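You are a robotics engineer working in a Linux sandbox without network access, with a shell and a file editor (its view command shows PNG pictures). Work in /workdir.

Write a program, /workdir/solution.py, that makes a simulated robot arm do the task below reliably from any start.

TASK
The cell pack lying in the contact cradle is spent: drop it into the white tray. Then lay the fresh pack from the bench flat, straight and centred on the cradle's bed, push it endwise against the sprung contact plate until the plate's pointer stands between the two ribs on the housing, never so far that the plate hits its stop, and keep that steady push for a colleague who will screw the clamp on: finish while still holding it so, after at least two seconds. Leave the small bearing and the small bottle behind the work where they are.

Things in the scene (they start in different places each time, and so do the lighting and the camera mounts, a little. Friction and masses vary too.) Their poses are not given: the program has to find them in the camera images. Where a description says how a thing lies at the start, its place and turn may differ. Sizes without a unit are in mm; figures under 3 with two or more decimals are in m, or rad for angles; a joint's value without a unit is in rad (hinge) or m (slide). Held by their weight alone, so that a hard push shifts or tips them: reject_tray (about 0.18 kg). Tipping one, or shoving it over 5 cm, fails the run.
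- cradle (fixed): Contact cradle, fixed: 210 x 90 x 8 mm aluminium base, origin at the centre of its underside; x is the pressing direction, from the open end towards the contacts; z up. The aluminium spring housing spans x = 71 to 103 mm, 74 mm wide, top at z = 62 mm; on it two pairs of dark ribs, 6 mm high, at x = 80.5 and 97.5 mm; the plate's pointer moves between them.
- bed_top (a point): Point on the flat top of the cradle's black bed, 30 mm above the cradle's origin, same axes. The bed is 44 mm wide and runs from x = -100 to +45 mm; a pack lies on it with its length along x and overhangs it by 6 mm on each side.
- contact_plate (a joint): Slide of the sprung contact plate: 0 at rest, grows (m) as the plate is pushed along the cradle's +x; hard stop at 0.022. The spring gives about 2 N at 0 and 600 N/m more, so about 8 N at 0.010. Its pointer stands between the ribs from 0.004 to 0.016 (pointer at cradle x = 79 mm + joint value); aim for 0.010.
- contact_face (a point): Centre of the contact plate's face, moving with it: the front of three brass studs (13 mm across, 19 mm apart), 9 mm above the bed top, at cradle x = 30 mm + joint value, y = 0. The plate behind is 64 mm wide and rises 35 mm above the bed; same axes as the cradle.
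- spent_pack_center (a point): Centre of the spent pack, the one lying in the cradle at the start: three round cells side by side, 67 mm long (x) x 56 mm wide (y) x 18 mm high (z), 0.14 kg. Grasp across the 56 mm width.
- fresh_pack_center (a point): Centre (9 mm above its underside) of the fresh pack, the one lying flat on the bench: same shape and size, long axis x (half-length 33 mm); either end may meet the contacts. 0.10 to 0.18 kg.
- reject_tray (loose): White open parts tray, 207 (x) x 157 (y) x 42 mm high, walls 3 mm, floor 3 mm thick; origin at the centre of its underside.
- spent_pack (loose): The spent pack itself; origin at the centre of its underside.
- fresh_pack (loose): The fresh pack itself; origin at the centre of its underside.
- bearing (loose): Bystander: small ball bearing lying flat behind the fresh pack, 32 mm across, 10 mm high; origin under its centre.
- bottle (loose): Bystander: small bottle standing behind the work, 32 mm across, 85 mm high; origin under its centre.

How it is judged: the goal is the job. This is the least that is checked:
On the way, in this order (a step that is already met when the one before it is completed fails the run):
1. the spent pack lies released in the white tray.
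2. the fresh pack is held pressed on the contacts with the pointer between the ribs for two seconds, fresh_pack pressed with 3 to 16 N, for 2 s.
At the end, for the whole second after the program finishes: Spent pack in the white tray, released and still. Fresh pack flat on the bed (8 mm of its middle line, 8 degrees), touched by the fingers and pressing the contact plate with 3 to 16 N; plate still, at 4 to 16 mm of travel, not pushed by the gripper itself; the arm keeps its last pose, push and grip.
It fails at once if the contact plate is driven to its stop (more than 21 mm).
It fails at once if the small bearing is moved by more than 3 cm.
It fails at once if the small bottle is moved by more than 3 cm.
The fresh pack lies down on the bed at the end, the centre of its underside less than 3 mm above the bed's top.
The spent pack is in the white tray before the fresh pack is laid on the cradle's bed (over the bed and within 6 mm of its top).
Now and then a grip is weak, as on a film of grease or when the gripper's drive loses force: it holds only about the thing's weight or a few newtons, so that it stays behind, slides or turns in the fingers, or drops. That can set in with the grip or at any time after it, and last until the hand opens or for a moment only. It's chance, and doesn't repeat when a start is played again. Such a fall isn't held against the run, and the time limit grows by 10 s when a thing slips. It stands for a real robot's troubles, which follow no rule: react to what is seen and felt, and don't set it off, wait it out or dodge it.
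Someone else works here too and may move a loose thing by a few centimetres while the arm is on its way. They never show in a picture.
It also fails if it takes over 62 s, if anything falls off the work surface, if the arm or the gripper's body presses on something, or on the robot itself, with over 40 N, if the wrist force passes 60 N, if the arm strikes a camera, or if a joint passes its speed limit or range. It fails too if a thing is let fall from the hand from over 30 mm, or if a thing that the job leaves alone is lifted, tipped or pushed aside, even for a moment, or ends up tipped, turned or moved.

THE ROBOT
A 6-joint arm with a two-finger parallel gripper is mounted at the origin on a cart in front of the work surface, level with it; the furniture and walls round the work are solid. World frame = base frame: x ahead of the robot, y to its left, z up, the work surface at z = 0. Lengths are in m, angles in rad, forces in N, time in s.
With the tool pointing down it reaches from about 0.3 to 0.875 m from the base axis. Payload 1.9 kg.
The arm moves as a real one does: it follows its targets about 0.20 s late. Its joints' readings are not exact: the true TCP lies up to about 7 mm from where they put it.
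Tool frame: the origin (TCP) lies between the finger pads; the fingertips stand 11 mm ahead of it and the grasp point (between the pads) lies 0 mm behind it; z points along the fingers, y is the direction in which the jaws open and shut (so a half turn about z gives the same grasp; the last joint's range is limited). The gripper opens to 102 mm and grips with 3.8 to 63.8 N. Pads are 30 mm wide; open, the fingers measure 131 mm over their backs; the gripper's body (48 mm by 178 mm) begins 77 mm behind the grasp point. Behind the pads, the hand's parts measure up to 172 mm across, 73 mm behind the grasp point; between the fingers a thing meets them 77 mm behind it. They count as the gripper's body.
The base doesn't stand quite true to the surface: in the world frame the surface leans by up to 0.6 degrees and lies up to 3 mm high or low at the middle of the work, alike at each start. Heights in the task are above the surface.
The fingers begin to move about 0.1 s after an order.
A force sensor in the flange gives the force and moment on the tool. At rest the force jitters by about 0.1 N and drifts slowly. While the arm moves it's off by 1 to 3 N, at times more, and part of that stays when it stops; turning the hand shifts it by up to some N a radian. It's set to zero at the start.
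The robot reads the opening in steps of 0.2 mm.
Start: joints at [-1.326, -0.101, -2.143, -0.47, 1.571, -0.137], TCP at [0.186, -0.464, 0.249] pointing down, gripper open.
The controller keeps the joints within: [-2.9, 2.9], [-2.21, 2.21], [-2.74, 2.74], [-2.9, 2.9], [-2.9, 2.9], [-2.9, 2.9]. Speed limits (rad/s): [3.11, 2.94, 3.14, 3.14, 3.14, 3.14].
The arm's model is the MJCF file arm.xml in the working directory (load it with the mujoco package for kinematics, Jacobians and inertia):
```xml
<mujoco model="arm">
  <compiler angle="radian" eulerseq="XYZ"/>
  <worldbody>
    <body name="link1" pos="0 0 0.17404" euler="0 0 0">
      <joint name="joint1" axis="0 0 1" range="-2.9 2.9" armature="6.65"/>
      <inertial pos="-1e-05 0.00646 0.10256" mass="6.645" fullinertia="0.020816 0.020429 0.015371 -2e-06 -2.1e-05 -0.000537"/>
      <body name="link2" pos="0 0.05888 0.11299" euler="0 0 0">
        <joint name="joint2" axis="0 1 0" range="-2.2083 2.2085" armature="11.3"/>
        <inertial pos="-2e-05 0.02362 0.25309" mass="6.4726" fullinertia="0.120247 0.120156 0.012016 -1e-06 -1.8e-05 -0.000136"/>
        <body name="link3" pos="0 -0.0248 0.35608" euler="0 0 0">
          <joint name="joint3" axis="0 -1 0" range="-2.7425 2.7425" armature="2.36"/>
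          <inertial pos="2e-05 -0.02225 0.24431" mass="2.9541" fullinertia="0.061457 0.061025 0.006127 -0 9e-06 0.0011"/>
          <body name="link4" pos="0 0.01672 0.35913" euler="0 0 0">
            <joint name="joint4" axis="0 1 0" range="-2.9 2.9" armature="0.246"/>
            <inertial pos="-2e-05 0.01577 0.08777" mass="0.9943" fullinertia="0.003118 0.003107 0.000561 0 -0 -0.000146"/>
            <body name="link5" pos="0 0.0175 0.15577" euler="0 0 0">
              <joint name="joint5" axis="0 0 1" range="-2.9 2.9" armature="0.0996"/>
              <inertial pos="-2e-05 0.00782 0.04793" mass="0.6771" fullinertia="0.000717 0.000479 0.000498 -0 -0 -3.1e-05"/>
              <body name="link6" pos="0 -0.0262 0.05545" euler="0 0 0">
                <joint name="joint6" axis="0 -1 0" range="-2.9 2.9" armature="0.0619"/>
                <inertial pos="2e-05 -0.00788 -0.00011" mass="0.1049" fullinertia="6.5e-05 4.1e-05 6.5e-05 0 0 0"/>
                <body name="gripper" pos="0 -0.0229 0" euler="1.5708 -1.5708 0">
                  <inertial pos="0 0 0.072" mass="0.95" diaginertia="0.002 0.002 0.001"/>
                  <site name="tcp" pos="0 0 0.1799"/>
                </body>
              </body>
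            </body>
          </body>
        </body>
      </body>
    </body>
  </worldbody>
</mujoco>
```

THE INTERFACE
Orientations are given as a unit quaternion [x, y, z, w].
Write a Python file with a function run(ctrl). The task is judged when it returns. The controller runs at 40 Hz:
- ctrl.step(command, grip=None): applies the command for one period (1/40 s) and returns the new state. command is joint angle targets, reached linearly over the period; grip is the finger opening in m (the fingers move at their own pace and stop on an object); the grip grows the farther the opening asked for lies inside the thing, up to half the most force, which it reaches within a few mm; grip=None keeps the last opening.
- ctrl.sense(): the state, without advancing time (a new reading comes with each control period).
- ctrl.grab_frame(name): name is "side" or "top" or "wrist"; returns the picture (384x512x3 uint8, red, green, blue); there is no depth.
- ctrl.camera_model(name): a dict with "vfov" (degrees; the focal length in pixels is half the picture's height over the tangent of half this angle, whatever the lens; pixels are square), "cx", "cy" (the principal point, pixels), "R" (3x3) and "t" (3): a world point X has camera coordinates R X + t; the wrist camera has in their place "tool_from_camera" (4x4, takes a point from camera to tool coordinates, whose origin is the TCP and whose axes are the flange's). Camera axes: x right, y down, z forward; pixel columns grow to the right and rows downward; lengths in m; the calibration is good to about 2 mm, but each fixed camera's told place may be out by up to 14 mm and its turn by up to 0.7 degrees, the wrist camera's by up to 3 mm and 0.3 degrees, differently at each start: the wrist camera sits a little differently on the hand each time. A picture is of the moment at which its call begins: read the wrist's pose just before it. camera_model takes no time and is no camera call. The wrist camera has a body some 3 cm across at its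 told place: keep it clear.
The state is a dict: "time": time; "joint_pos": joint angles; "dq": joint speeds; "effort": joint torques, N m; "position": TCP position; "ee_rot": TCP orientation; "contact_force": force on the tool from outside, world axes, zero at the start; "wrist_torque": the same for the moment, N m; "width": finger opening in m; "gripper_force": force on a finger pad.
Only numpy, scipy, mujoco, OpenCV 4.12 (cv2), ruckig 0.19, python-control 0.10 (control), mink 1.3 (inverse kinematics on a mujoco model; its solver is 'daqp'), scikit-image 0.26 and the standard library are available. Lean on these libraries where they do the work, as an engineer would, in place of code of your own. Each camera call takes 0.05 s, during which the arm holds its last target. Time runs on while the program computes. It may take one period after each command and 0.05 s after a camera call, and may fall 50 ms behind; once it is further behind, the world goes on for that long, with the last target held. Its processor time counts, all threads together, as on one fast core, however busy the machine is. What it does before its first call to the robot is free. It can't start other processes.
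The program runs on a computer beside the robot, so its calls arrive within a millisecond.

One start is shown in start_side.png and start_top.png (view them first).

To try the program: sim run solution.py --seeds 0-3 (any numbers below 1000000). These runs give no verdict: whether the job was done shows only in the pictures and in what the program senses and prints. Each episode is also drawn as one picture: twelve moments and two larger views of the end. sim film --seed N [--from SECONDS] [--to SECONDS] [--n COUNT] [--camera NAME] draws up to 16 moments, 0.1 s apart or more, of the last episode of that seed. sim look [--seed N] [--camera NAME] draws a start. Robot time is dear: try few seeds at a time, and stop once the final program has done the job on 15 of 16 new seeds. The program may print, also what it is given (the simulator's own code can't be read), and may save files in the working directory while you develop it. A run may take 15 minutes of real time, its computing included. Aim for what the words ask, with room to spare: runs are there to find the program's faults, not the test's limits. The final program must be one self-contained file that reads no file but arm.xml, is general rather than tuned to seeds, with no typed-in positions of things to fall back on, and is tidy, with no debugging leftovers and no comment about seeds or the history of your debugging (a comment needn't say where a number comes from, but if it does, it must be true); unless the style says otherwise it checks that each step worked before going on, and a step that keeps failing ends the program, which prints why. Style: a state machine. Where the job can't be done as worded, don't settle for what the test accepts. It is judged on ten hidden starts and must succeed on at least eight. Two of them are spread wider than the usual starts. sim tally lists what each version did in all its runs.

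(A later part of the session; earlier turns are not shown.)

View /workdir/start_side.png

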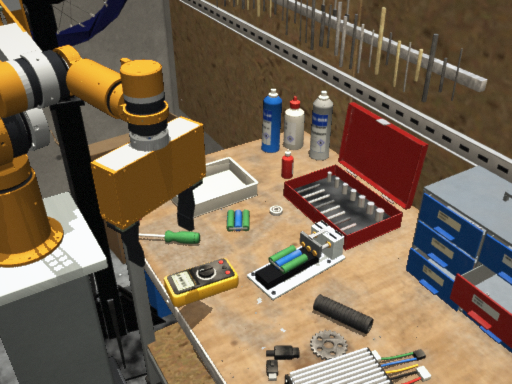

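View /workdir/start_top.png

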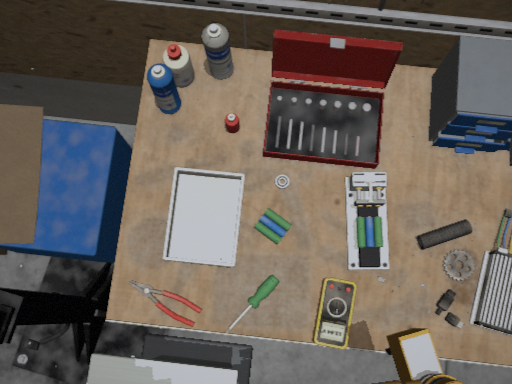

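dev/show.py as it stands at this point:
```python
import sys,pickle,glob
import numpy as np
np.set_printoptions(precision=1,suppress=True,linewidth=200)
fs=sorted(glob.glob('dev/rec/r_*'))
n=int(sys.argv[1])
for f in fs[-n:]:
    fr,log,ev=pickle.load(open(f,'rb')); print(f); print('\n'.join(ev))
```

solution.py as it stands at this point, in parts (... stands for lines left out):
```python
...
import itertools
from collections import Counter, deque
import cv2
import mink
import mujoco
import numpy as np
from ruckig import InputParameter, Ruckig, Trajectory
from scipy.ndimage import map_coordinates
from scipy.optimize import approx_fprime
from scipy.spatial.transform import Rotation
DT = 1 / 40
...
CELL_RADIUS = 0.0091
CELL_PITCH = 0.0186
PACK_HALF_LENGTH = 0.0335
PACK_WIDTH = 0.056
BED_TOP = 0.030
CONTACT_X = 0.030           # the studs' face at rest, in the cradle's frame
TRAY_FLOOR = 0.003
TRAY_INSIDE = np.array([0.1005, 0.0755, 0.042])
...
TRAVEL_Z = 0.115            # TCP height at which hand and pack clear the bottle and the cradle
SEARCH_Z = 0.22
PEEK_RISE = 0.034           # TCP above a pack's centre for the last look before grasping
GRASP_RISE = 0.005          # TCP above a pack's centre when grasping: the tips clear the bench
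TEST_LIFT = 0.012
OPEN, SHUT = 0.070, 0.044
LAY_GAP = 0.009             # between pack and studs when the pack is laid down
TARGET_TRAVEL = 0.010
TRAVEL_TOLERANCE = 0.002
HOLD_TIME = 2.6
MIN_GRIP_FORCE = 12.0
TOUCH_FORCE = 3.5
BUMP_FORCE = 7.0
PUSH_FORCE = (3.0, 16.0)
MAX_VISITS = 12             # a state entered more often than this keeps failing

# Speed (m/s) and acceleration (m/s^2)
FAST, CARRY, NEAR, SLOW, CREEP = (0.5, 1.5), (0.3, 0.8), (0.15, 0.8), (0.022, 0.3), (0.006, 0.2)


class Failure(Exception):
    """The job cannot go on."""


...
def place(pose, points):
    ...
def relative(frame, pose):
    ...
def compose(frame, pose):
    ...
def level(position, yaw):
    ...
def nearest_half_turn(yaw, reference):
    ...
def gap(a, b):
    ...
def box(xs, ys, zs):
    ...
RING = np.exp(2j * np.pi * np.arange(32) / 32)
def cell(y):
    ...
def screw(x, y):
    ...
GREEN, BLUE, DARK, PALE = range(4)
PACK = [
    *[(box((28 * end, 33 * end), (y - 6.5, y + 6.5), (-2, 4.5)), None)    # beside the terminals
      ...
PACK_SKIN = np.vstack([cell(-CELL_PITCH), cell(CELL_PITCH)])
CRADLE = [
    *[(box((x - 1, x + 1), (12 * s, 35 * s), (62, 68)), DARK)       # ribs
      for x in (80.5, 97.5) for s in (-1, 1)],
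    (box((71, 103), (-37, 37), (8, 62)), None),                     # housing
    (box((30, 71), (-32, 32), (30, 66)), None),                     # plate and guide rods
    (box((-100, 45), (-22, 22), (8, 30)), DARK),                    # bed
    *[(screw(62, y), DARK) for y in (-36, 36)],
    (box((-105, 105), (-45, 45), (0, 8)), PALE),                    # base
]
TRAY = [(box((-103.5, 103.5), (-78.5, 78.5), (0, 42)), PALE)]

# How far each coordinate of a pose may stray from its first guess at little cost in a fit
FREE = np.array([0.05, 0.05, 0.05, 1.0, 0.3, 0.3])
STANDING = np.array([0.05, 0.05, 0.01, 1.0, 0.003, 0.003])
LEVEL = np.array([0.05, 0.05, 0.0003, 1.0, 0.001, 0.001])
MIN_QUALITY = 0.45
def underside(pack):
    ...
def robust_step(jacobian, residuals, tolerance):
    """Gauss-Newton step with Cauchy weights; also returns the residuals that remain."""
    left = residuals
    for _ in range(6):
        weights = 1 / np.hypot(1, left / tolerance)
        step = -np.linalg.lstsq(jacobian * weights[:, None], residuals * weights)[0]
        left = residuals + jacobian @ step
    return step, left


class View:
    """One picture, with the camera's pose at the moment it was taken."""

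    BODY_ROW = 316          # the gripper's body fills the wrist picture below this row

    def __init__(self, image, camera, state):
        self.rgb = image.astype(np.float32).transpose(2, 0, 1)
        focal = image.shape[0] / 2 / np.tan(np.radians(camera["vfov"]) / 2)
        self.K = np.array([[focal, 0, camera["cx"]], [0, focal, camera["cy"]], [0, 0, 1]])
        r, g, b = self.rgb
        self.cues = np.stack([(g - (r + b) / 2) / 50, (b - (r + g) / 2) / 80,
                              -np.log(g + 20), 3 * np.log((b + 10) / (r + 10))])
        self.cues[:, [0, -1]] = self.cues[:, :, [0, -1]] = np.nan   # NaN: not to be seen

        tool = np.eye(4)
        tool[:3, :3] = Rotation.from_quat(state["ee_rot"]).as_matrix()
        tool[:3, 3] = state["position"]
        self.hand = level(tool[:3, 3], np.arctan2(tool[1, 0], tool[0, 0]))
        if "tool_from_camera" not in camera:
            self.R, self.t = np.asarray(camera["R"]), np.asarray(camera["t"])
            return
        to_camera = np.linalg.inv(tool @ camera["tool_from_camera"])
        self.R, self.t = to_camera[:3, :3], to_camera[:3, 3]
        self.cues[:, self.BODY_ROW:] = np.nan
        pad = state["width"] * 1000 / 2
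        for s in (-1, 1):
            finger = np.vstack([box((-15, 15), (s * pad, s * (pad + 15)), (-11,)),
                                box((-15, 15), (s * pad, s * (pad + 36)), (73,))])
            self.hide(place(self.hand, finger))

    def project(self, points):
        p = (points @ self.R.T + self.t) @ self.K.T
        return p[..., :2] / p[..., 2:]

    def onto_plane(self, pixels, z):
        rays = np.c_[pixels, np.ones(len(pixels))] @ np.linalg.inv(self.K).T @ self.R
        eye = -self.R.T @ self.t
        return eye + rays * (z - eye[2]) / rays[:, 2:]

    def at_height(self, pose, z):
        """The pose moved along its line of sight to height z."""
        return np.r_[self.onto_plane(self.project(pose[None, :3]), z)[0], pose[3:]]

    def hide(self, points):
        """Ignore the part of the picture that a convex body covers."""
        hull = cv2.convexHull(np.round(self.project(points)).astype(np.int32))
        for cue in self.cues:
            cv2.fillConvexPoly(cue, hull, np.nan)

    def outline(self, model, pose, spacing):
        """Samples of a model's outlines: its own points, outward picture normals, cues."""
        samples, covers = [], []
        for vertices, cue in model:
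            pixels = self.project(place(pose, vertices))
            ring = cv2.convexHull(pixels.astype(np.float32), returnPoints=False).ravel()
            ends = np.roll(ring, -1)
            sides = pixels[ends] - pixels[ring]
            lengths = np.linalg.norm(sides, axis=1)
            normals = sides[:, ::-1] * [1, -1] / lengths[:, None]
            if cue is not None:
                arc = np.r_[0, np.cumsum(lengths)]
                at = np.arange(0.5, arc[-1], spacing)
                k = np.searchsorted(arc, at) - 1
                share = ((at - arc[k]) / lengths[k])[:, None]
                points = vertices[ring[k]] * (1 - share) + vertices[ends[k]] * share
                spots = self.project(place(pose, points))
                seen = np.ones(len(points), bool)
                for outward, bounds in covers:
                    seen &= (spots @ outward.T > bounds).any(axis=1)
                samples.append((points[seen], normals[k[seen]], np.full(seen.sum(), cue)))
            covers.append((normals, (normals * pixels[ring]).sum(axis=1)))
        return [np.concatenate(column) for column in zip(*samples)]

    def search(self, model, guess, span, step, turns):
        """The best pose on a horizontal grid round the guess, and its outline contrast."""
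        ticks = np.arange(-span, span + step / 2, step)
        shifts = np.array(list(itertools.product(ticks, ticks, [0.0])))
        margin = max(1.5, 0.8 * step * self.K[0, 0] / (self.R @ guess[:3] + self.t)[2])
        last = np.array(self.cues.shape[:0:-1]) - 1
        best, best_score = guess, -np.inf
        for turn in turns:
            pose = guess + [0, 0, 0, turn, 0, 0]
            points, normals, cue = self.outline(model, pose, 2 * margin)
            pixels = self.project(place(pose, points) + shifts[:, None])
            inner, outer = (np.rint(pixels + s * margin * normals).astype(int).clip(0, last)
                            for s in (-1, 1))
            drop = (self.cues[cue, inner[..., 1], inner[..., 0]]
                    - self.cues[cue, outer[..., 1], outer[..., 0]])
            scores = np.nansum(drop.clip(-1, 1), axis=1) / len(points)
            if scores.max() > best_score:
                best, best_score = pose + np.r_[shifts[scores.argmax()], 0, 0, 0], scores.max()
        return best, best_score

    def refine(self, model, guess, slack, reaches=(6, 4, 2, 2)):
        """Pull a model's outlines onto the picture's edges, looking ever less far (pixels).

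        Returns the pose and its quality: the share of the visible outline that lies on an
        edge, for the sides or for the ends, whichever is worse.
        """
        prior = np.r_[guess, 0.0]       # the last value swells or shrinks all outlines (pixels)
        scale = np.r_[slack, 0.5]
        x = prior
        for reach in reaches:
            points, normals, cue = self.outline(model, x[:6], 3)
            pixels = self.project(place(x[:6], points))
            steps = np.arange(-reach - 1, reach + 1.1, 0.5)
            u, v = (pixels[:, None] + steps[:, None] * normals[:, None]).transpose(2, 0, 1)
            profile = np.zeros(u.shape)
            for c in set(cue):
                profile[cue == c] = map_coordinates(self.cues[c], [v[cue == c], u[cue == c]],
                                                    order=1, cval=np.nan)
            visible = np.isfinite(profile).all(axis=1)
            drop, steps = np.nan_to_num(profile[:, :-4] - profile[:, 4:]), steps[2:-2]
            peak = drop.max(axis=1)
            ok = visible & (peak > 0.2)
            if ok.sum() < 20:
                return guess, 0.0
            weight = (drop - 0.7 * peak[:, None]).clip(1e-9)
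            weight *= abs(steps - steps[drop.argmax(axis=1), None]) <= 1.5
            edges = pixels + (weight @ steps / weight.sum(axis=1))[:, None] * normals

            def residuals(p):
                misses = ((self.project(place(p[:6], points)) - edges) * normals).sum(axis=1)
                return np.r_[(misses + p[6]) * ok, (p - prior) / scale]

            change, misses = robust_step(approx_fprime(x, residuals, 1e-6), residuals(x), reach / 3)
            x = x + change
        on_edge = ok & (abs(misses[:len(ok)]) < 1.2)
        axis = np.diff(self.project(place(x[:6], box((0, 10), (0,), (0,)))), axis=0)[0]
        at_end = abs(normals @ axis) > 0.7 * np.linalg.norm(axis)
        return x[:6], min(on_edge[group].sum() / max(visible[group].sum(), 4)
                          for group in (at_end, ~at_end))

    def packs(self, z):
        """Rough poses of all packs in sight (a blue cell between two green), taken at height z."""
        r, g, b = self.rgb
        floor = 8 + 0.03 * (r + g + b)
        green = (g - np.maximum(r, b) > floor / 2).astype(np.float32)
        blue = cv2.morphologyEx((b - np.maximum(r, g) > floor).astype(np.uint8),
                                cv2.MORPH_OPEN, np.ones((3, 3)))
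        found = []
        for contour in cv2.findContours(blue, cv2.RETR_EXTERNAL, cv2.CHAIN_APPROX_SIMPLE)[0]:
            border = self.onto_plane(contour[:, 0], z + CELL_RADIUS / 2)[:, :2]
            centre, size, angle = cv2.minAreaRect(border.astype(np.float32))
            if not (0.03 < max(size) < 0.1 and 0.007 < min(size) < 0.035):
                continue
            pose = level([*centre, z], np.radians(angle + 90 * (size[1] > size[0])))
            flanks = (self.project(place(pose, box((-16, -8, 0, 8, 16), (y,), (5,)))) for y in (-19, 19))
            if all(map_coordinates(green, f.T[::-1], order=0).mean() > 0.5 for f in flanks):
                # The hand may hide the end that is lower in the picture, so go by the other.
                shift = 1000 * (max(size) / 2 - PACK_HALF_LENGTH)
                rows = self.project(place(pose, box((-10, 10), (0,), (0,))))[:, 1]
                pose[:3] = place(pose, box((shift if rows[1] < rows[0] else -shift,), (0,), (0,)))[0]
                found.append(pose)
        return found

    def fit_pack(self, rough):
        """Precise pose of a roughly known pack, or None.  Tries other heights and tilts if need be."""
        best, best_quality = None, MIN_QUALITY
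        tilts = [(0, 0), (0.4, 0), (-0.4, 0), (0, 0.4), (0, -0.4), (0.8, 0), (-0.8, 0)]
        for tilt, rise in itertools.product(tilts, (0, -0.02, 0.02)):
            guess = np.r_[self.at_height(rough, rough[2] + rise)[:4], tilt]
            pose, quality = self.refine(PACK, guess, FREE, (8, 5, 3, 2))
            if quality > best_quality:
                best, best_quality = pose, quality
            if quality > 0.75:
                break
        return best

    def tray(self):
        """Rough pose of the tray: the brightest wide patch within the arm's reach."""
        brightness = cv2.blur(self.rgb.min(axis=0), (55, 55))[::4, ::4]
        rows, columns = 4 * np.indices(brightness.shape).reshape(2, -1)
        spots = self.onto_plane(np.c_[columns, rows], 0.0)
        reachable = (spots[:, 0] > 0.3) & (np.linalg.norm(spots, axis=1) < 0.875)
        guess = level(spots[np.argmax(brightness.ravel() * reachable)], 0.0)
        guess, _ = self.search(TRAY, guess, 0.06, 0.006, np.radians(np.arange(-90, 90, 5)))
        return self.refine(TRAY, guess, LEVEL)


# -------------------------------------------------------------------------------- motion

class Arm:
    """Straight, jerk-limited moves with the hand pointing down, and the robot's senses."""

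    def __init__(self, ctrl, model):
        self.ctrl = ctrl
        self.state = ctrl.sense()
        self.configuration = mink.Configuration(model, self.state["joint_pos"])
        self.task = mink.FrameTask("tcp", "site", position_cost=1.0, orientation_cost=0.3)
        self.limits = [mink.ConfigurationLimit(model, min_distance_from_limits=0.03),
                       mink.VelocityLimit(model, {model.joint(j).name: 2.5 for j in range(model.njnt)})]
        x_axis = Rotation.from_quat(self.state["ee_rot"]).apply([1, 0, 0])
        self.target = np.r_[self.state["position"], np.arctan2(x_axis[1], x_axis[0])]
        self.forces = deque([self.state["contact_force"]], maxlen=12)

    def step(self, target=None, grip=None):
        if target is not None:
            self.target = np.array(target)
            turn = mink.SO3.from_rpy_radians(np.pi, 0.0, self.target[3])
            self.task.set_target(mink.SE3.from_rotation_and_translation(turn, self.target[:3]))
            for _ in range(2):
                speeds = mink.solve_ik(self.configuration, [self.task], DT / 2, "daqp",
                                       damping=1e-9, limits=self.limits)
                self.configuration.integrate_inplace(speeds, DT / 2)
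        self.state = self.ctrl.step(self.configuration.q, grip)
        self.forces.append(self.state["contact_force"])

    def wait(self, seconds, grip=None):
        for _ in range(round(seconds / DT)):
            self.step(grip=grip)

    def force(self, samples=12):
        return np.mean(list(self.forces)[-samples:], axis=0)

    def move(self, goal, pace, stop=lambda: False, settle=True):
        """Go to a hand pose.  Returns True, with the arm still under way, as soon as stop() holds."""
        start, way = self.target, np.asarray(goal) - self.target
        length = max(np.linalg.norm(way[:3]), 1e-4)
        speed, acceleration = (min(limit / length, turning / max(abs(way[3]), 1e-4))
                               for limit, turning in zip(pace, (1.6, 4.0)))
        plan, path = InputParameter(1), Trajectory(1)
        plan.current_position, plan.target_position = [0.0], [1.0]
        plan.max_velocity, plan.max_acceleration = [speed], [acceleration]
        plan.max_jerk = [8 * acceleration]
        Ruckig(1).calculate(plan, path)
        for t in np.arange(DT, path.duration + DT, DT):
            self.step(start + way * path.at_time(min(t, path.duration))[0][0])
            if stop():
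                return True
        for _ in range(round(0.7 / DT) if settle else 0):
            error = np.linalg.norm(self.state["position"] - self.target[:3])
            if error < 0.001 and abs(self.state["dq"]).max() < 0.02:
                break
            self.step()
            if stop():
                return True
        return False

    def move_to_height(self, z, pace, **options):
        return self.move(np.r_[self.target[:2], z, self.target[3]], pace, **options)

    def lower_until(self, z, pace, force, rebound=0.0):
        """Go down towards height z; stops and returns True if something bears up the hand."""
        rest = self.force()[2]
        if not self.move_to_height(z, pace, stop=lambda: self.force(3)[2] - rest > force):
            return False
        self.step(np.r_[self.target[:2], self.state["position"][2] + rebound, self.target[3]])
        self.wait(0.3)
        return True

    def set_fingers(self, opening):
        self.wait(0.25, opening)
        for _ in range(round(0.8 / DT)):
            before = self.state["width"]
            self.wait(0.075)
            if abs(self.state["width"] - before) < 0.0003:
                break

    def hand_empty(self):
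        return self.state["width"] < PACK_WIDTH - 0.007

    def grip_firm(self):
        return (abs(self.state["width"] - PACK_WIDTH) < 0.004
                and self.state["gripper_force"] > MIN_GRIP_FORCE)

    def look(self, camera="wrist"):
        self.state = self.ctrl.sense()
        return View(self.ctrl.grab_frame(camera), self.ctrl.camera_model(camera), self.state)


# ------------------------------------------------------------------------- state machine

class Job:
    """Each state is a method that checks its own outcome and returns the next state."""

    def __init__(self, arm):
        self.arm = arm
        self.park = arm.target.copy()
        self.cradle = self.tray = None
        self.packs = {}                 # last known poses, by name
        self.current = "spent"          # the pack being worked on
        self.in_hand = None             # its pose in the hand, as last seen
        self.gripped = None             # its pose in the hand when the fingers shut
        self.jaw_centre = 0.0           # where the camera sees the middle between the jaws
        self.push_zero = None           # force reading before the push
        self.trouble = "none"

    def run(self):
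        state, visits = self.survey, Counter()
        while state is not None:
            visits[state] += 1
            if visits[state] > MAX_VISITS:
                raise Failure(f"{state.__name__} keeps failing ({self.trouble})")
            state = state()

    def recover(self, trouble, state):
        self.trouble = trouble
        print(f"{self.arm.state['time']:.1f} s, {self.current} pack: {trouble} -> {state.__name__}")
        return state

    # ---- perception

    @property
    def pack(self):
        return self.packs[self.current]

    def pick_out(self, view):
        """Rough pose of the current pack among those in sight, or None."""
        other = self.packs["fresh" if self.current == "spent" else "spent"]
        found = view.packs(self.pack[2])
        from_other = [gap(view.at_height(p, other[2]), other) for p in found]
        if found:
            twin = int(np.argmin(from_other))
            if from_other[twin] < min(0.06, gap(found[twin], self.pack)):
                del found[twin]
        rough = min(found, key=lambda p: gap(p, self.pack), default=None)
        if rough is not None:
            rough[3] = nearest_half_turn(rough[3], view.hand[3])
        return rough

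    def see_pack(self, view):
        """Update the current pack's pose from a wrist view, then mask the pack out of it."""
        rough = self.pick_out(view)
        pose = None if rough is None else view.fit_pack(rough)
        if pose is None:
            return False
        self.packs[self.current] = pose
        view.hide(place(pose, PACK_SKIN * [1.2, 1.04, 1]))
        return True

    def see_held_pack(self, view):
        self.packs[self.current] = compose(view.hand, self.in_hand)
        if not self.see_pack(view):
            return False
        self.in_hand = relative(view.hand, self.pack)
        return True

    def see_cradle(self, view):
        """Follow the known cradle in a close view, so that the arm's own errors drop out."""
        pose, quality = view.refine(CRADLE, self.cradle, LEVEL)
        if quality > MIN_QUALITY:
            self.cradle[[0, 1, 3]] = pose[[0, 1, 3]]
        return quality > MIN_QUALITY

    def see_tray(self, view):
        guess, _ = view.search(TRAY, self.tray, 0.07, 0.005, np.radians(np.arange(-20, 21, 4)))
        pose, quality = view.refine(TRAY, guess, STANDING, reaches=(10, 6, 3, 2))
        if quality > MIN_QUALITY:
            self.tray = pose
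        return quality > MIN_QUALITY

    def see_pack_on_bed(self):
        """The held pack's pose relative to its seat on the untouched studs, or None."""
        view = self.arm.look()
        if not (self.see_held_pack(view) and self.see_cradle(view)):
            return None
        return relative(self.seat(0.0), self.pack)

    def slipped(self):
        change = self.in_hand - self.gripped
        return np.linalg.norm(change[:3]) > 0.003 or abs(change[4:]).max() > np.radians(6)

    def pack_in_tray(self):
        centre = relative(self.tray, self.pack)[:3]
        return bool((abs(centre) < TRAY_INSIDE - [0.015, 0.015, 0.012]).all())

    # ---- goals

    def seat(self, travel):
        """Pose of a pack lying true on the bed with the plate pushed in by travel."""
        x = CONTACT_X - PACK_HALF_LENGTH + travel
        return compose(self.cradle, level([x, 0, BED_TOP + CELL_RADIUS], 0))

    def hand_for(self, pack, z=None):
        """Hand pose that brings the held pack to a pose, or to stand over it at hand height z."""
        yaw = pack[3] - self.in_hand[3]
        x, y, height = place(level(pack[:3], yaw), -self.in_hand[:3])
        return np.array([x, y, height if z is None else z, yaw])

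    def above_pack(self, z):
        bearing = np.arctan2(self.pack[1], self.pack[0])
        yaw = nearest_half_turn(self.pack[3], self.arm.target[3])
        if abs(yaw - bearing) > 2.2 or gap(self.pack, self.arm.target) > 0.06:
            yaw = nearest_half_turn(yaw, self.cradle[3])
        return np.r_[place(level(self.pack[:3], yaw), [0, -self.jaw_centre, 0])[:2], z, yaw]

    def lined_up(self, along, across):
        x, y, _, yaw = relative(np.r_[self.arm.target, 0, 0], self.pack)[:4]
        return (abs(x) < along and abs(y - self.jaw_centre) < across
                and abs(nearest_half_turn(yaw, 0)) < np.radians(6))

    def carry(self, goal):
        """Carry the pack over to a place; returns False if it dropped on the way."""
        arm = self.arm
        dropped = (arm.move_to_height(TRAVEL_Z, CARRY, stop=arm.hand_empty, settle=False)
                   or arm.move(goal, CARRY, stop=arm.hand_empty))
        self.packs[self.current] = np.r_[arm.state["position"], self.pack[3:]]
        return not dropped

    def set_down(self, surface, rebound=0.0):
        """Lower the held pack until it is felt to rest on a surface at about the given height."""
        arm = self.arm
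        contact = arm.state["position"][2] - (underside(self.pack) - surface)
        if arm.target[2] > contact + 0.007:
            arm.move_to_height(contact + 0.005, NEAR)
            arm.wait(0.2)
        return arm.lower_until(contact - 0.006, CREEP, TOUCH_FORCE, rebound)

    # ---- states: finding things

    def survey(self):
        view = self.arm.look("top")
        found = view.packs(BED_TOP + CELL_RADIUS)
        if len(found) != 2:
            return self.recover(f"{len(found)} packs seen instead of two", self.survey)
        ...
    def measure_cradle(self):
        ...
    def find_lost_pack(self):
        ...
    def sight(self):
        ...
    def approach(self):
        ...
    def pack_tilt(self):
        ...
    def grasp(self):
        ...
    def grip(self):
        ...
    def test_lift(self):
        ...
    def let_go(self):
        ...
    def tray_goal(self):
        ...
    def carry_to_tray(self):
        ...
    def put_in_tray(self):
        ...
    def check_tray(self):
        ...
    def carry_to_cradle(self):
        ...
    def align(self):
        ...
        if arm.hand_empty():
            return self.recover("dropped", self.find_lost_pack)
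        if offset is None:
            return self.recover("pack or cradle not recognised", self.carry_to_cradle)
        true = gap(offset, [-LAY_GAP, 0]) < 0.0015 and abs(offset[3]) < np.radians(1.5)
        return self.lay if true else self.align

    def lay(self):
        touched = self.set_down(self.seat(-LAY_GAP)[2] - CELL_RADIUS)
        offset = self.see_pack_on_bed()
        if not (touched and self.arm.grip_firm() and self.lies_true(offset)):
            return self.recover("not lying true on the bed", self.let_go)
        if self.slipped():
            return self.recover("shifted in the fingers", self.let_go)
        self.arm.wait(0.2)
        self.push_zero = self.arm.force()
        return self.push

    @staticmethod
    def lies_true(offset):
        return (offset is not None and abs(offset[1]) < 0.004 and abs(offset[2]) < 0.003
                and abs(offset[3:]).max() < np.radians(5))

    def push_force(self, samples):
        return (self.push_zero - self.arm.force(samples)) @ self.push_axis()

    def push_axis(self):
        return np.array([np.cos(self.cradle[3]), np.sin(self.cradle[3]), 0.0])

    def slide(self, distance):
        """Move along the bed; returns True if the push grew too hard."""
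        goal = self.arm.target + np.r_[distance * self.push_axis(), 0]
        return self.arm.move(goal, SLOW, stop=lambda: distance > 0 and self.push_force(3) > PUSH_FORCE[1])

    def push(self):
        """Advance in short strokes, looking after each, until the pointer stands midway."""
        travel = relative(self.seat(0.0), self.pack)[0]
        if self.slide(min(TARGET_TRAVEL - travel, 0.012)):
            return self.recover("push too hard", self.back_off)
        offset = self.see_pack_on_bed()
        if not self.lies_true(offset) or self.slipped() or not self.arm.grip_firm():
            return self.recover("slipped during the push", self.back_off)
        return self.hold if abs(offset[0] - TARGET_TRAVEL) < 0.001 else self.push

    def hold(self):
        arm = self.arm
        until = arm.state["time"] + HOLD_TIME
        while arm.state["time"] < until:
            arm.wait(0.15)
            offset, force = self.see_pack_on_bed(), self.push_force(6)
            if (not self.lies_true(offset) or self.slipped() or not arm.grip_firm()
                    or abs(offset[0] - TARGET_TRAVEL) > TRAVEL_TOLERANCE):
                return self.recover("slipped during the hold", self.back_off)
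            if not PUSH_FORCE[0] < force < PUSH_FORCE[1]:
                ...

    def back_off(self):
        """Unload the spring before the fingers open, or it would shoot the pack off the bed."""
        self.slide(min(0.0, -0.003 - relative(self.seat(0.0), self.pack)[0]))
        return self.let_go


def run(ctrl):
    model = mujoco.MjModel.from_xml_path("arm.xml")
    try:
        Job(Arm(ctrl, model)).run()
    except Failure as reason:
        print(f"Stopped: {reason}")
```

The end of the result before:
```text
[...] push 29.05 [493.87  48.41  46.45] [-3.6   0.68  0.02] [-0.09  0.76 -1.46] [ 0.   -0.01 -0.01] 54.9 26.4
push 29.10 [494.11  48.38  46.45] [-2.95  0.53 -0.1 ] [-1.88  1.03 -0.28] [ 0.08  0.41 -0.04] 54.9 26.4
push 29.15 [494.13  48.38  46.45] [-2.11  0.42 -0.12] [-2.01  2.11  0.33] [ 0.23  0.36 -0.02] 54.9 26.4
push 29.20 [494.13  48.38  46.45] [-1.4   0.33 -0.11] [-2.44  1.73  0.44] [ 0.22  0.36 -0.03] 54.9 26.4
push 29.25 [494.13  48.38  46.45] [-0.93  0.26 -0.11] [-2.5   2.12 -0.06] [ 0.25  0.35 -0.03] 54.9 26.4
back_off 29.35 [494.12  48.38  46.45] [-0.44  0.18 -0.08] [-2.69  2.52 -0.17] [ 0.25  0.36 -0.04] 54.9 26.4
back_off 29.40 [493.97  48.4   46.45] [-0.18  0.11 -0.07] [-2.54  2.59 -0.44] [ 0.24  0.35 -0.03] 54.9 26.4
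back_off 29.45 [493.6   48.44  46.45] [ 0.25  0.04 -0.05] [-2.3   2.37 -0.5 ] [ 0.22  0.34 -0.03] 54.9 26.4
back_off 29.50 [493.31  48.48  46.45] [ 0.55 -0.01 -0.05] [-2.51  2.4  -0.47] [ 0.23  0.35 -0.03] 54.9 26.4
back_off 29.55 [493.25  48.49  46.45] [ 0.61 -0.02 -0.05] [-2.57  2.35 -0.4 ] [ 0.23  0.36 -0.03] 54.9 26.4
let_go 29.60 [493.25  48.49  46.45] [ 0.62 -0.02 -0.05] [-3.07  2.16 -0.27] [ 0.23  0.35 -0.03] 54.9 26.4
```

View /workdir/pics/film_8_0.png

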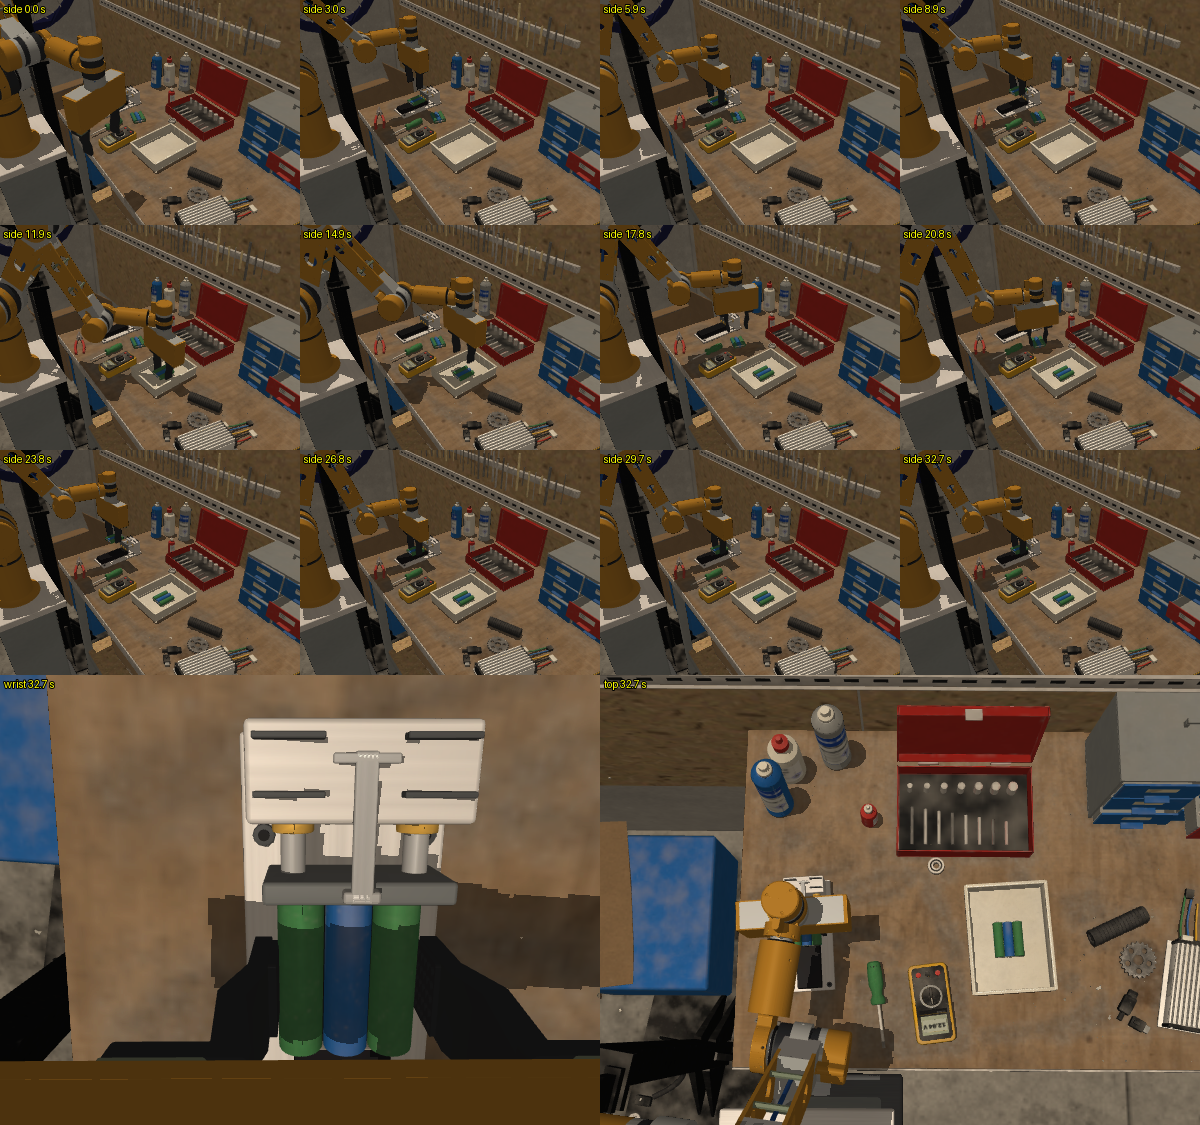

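```bash
cd /workdir; python - <<'E'
s=open('solution.py').read()
def rep(a,b):
    global s
    assert s.count(a)==1,(s.count(a),a); s=s.replace(a,b)
def between(a,b,new):
    global s
    i=s.index(a); j=s.index(b,i); s=s[:i]+new+s[j:]
rep('''        r, g, b = self.rgb
        self.cues =''','''        r, g, b = self.rgb
        floor = 8 + 0.03 * (r + g + b)
        self.green = (g - np.maximum(r, b) > floor / 2).astype(np.uint8)
        self.blue = (b - np.maximum(r, g) > floor).astype(np.uint8)
        self.cues =''')
between('''        r, g, b = self.rgb
        floor = 8 + 0.03 * (r + g + b)
        green =''',"        found = []","        blue = cv2.morphologyEx(self.blue, cv2.MORPH_OPEN, np.ones((3, 3)))\n")
rep('''            flanks = (self.project(place(pose, box((-16, -8, 0, 8, 16), (y,), (5,)))) for y in (-19, 19))
            if all(map_coordinates(green, f.T[::-1], order=0).mean() > 0.5 for f in flanks):
''','''            flanks = (place(pose, box((-16, -8, 0, 8, 16), (y,), (5,))) for y in (-19, 19))
            if all(self.sample(self.green, flank).mean() > 0.5 for flank in flanks):
''')
rep('''    def hide(self, points):''','''    def sample(self, mask, points):
        return map_coordinates(mask, self.project(points).T[::-1], float, order=1)

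    def hide(self, points):''')
rep('''    def tray(self):''','''    def plate_travel(self, cradle):
        """The plate's top edge hides the end of a pack pressed on it: find where the colour stops."""
        travels = np.arange(-15, 24, 0.1)
        edges = place(cradle, box(PLATE_EDGE[0] + travels, range(-16, 21, 2), PLATE_EDGE[1:]))
        colour = self.sample(self.green | self.blue, edges).reshape(len(travels), -1).mean(axis=1)
        return travels[colour > 0.45].max(initial=travels[0]) / 1000

    def tray(self):''')
rep('''TRAY = [(box''','''PLATE_EDGE = (33, 65)       # x and z (mm) of the top edge of the plate's face, at rest
TRAY = [(box''')
between("    def see_pack_on_bed","    def slipped",'''    def see_pack_on_bed(self, pressed=False):
        """The held pack's pose relative to its seat on the untouched studs, or None."""
        view = self.arm.look()
        if not (self.see_held_pack(view) and self.see_cradle(view)):
            return None
        offset = relative(self.seat(0.0), self.pack)
        if pressed:
            offset[0] = view.plate_travel(self.cradle)
            self.packs[self.current] = compose(self.seat(0.0), offset)
            self.in_hand = relative(view.hand, self.pack)
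        return offset

''')
between("    def lay(self):","def run(ctrl)",'''    def lay(self):
        self.arm.wait(0.1)
        self.free_force = self.arm.force(8)
        touched = self.set_down(self.seat(-LAY_GAP)[2] - CELL_RADIUS)
        offset = self.see_pack_on_bed()
        if not (touched and self.held_true(offset)):
            return self.recover("not lying true on the bed", self.let_go)
        self.gripped, self.bed_z = self.in_hand, self.arm.target[2]
        return self.push

    def push(self):
        """Advance in short strokes, looking after each, until the pointer stands midway."""
        if not self.glide(min(TARGET_TRAVEL - self.travel(), 0.013), PUSH_SPEED):
            return self.recover("push too hard", self.back_off)
        offset = self.see_pack_on_bed(pressed=True)
        if not self.held_true(offset):
            return self.recover("slipped during the push", self.back_off)
        return self.hold if abs(offset[0] - TARGET_TRAVEL) < TRAVEL_TOLERANCE / 2 else self.push

    def hold(self):
        arm = self.arm
        until = arm.state["time"] + HOLD_TIME
        while arm.state["time"] < until:
            for _ in range(6):
                self.glide_step(0.0)
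            offset, (push, _) = self.see_pack_on_bed(pressed=True), self.loads(6)
            if not self.held_true(offset) or abs(offset[0] - TARGET_TRAVEL) > TRAVEL_TOLERANCE:
                return self.recover("slipped during the hold", self.back_off)
            if not PUSH_FORCE[0] < push < PUSH_FORCE[1]:
                return self.recover(f"push reads {push:.1f} N", self.back_off)
        print(f"Done at {arm.state['time']:.1f} s: plate at {offset[0] * 1000:.1f} mm, "
              f"push {push:.1f} N, pack {offset[1] * 1000:.1f} mm and "
              f"{np.degrees(offset[3]):.1f} degrees off the middle line.")
        return None

    def back_off(self):
        """Unload the spring before the fingers open, or it would shoot the pack off the bed."""
        self.glide(min(0.0, -LAY_GAP - self.travel()), 2 * PUSH_SPEED)
        return self.let_go


''')
rep('''    # ---- states: finding things
''','''    def loads(self, samples):
        """Forces on the held pack: against the push, and upward."""
        x, y, z = self.arm.force(samples) - self.free_force
        return -x * np.cos(self.cradle[3]) - y * np.sin(self.cradle[3]), z

    def glide_step(self, advance):
        """One period along the bed, the hand yielding in height so the pack bears only lightly."""
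        bearing = self.loads(3)[1]
        x, y, z, yaw = self.arm.target
        z += (bearing - np.clip(bearing, *BED_FORCE)) * YIELD_RATE * DT
        z = np.clip(z, self.bed_z - 0.0005, self.bed_z + 0.001)
        self.arm.step([x + advance * np.cos(self.cradle[3]), y + advance * np.sin(self.cradle[3]), z, yaw])

    def glide(self, distance, speed):
        """Slide the pack along the bed and come to rest; returns False if the push grew too hard."""
        steps = int(abs(distance) / speed / DT) + 1
        for advance in [distance / steps] * steps + [0.0] * round(0.5 / DT):
            self.glide_step(advance)
            if distance > 0 and self.loads(3)[0] > PUSH_FORCE[1]:
                return False
        return True

    # ---- states: finding things
''')
rep('''    def pack_in_tray(self):''','''    def held_true(self, offset):
        """Whether the pack is still firmly held, and flat, straight and centred on the bed."""
        return (offset is not None and self.arm.grip_firm() and not self.slipped()
                and abs(offset[1]) < 0.004 and abs(offset[2]) < 0.003
                and abs(offset[3:]).max() < np.radians(5))

    def travel(self):
        """How far the pack stands beyond the studs' place of rest."""
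        return relative(self.seat(0.0), self.pack)[0]

    def pack_in_tray(self):''')
rep("        self.push_zero = None           # force reading before the push\n","        self.free_force = None          # force reading with the pack hanging free above the bed\n        self.bed_z = None               # hand height at which the pack met the bed\n")
rep("PUSH_FORCE = (3.0, 16.0)\n","PUSH_FORCE = (3.0, 16.0)\nBED_FORCE = (1.0, 2.5)      # how hard the pack should bear on the bed while it slides\nYIELD_RATE = 0.0002         # m/s per N outside that range\nPUSH_SPEED = 0.015\n")
open('solution.py','w').write(s)
E
cat > dev/ptr.py <<'E'
# independent look at the pointer: rectified strip of the last frame, ruler in plate travel
import sys,pickle,glob; sys.path.insert(0,'.')
from solution import *
import re
U=np.array([1e3]*3+[57.3]*3)
out=[]
for f in sorted(glob.glob('dev/rec/r_*'))[-int(sys.argv[1]):]:
    fr,log,ev=pickle.load(open(f,'rb')); _,_,m,st,im=fr[-1]
    cr=np.array(re.search(r'cr \[(.*?)\]',[e for e in ev if 'measure' in e][-1]).group(1).split(),float)/U
    v=View(im,m,st); p=v.fit_pack(min(v.packs(cr[2]+.039),key=lambda p:gap(p,v.hand))); v.hide(place(p,PACK_SKIN*[1.2,1.04,1])); c,q=v.refine(CRADLE,cr,LEVEL); cr[[0,1,3]]=c[[0,1,3]]
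    uv=v.project(place(cr,box(np.arange(104,20,-.2),np.arange(38,-38,-.2),(66,)))).reshape(420,-1,2).astype(np.float32)
    o=cv2.remap(im[...,::-1],uv[...,0],uv[...,1],cv2.INTER_CUBIC); t=v.plate_travel(cr)*1e3
    o[int((104-79-t)*5),::3]=(0,0,255); cv2.putText(o,f'{t:.1f} q{q:.2f}',(5,410),0,.7,(0,255,255),2); out.append(o)
while len(out)%4: out.append(out[0]*0)
cv2.imwrite('dev/m.png',np.vstack([np.hstack(out[i:i+4]) for i in range(0,len(out),4)]))
E
python dev/mk.py; sim run dev/run.py --seeds 3-6; python dev/show.py 4 | grep -E "pkl|align|lay|push|hold"; python dev/ptr.py 7
```

View /workdir/dev/m.png

```text
['survey', 'measure_cradle', 'find_lost_pack', 'sight', 'approach', 'grasp', 'grip', 'test_lift', 'let_go', 'carry_to_tray', 'put_in_tray', 'check_tray', 'carry_to_cradle', 'align', 'lay', 'push', 'hold', 'back_off']
seed 3: ran (33.05 s, 0.97 s of it while the program computed)
  peaks (forces smoothed over 0.04 s; joint_speed as a share of its limit): {'wrist_N': 10.15, 'joint_speed': 0.4}; upsets: ['reject_tray was moved 25 mm at 8.7 s']
  printed:
    Done at 31.6 s: plate at 9.7 mm, push 8.2 N, pack 0.1 mm and 0.1 degrees off the middle line.
    /workdir/dev/rec/r_1799224157574.pkl
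seed 4: ran (33.39 s, 0.89 s of it while the program computed)
  peaks (forces smoothed over 0.04 s; joint_speed as a share of its limit): {'wrist_N': 11.33, 'joint_speed': 0.61}
  printed:
    Done at 32.0 s: plate at 9.4 mm, push 8.0 N, pack 0.5 mm and 0.1 degrees off the middle line.
    /workdir/dev/rec/r_1799224158752.pkl
seed 5: ran (33.57 s, 0.82 s of it while the program computed)
  peaks (forces smoothed over 0.04 s; joint_speed as a share of its limit): {'wrist_N': 9.53, 'joint_speed': 0.68}
  printed:
    Done at 32.2 s: plate at 9.8 mm, push 9.7 N, pack 0.9 mm and 0.1 degrees off the middle line.
    /workdir/dev/rec/r_1799224160164.pkl
seed 6: ran (38.35 s, 0.88 s of it while the program computed)
  peaks (forces smoothed over 0.04 s; joint_speed as a share of its limit): {'wrist_N': 12.15, 'joint_speed': 0.53}
  printed:
    7.7 s, spent pack: slipped on lifting -> let_go
    10.6 s, spent pack: slipped on lifting -> let_go
    Done at 36.9 s: plate at 9.1 mm, push 9.0 N, pack 1.2 mm and 0.0 degrees off the middle line.
    /workdir/dev/rec/r_1799224169806.pkl
seed 3 drawn, picture: /workdir/pics/film_12_3.png
seed 4 drawn, picture: /workdir/pics/film_12_4.png
seed 5 drawn, picture: /workdir/pics/film_12_5.png
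seed 6 drawn, picture: /workdir/pics/film_12_6.png
4 run
dev/rec/r_1799224157574.pkl
25.2 align pack [ 480.9 -403.3   49.8    1.1    1.    -0.4] hand [-0.7 -1.2 -5.1 -0.2  1.  -0.4] w 54.8 gf 32 off [-8.6 -0.1  5.6 -0.   1.1 -0.2]
26.6 lay pack [ 480.9 -403.4   45.1    1.2    1.    -0.9] hand [-0.6 -1.2 -5.2 -0.1  1.  -0.9] w 54.8 gf 32 off [-8.5 -0.2  0.9  0.   1.1 -0.8]
28.0 push pack [ 492.7 -402.9   44.8    1.3   -0.    -1.1] hand [-1.2 -1.3 -5.5 -0.  -0.  -1.1] w 54.8 gf 32 off [ 3.3  0.1  0.6  0.1 -0.  -1. ]
29.0 push pack [ 499.1 -402.7   45.     1.2    0.1   -0.9] hand [-1.2 -1.3 -5.3 -0.1  0.1 -0.9] w 54.8 gf 32 off [ 9.7  0.1  0.7  0.   0.2 -0.8]
31.6 hold pack [ 499.1 -402.7   44.9    1.3   -0.1   -0.9] hand [-1.2 -1.3 -5.4 -0.1 -0.1 -0.9] w 54.8 gf 32 off [ 9.7  0.1  0.7  0.1 -0.1 -0.7]
dev/rec/r_1799224158752.pkl
25.4 align pack [544.4  70.8  45.1  -7.4   1.   -0.3] hand [-0.5 -1.2 -5.1 -0.2  1.  -0.3] w 54.8 gf 32 off [-8.3  0.5  6.6 -0.1  0.9 -0.3]
27.0 lay pack [544.3  70.7  39.3  -7.3   0.6  -1.3] hand [-0.5 -1.3 -5.5 -0.1  0.6 -1.3] w 54.8 gf 32 off [-8.5  0.4  0.7  0.1  0.5 -1.3]
28.4 push pack [556.1  69.1  39.4  -7.3  -0.1  -0.6] hand [-1.  -1.3 -5.3 -0.  -0.1 -0.6] w 54.8 gf 32 off [ 3.6  0.5  0.9  0.  -0.2 -0.6]
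29.4 push pack [561.9  68.4  39.5  -7.3   0.2  -0.7] hand [-1.3 -1.2 -5.2 -0.   0.2 -0.7] w 54.8 gf 32 off [ 9.4  0.6  1.   0.   0.1 -0.7]
32.0 hold pack [561.9  68.4  39.4  -7.3  -0.2  -0.5] hand [-1.3 -1.3 -5.3  0.  -0.2 -0.5] w 54.8 gf 32 off [ 9.4  0.5  0.9  0.1 -0.3 -0.6]
dev/rec/r_1799224160164.pkl
25.0 align pack [ 477.9 -420.1   47.8   -4.1    0.4   -1.8] hand [-0.3 -2.  -4.8 -0.1  0.4 -1.8] w 54.8 gf 32 off [-9.4  0.6  6.  -0.   0.4 -1.4]
26.5 lay pack [ 477.8 -420.1   42.6   -4.2    0.5   -1.8] hand [-0.3 -2.  -4.8 -0.1  0.5 -1.8] w 54.8 gf 32 off [-9.5  0.7  0.8 -0.1  0.6 -1.3]
27.9 push pack [ 489.5 -420.7   42.7   -4.    -0.4   -1.6] hand [-1.1 -2.  -4.8  0.1 -0.4 -1.6] w 54.8 gf 32 off [ 3.1 -0.5  0.9  0.1 -0.4 -1.1]
28.9 push pack [ 496.2 -421.2   42.5   -4.    -0.8   -1.9] hand [-1.1 -2.  -5.   0.1 -0.8 -1.9] w 54.8 gf 32 off [ 9.   0.9  0.7  0.2 -0.8 -1.5]
29.6 push pack [ 497.  -421.2   42.5   -4.    -1.1   -1.8] hand [-1.1 -2.  -4.9  0.1 -1.1 -1.8] w 54.8 gf 32 off [ 9.8  0.9  0.7  0.1 -1.  -1.4]
32.2 hold pack [ 497.  -421.2   42.6   -4.    -0.9   -1.8] hand [-1.1 -2.  -4.8  0.1 -0.9 -1.8] w 54.8 gf 32 off [ 9.8  0.9  0.8  0.1 -0.8 -1.3]
dev/rec/r_1799224169806.pkl
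30.3 align pack [494.3 -77.5  50.    0.6   0.4  -0.7] hand [-0.2 -2.1 -4.9 -0.1  0.4 -0.7] w 54.8 gf 32 off [-9.4  0.9  6.5  0.   0.4 -0.7]
31.9 lay pack [494.2 -77.5  44.4   0.6   0.6  -0.9] hand [-0.3 -2.1 -5.  -0.1  0.6 -0.9] w 54.8 gf 32 off [-9.6  0.8  0.9  0.1  0.7 -0.9]
33.3 push pack [507.1 -77.2  44.3   0.7   0.   -1. ] hand [ 0.3 -2.1 -5.  -0.   0.  -1. ] w 54.8 gf 32 off [ 3.5  1.1  0.8  0.1  0.  -1. ]
34.3 push pack [512.7 -77.1  44.4   0.6   0.2  -0.8] hand [ 0.1 -2.1 -4.9 -0.1  0.2 -0.8] w 54.8 gf 32 off [ 9.1  1.2  0.8  0.   0.3 -0.8]
36.9 hold pack [512.7 -77.1  44.3   0.7   0.1  -0.8] hand [ 0.1 -2.1 -5.  -0.1  0.1 -0.8] w 54.8 gf 32 off [ 9.1  1.2  0.8  0.   0.2 -0.7]
```

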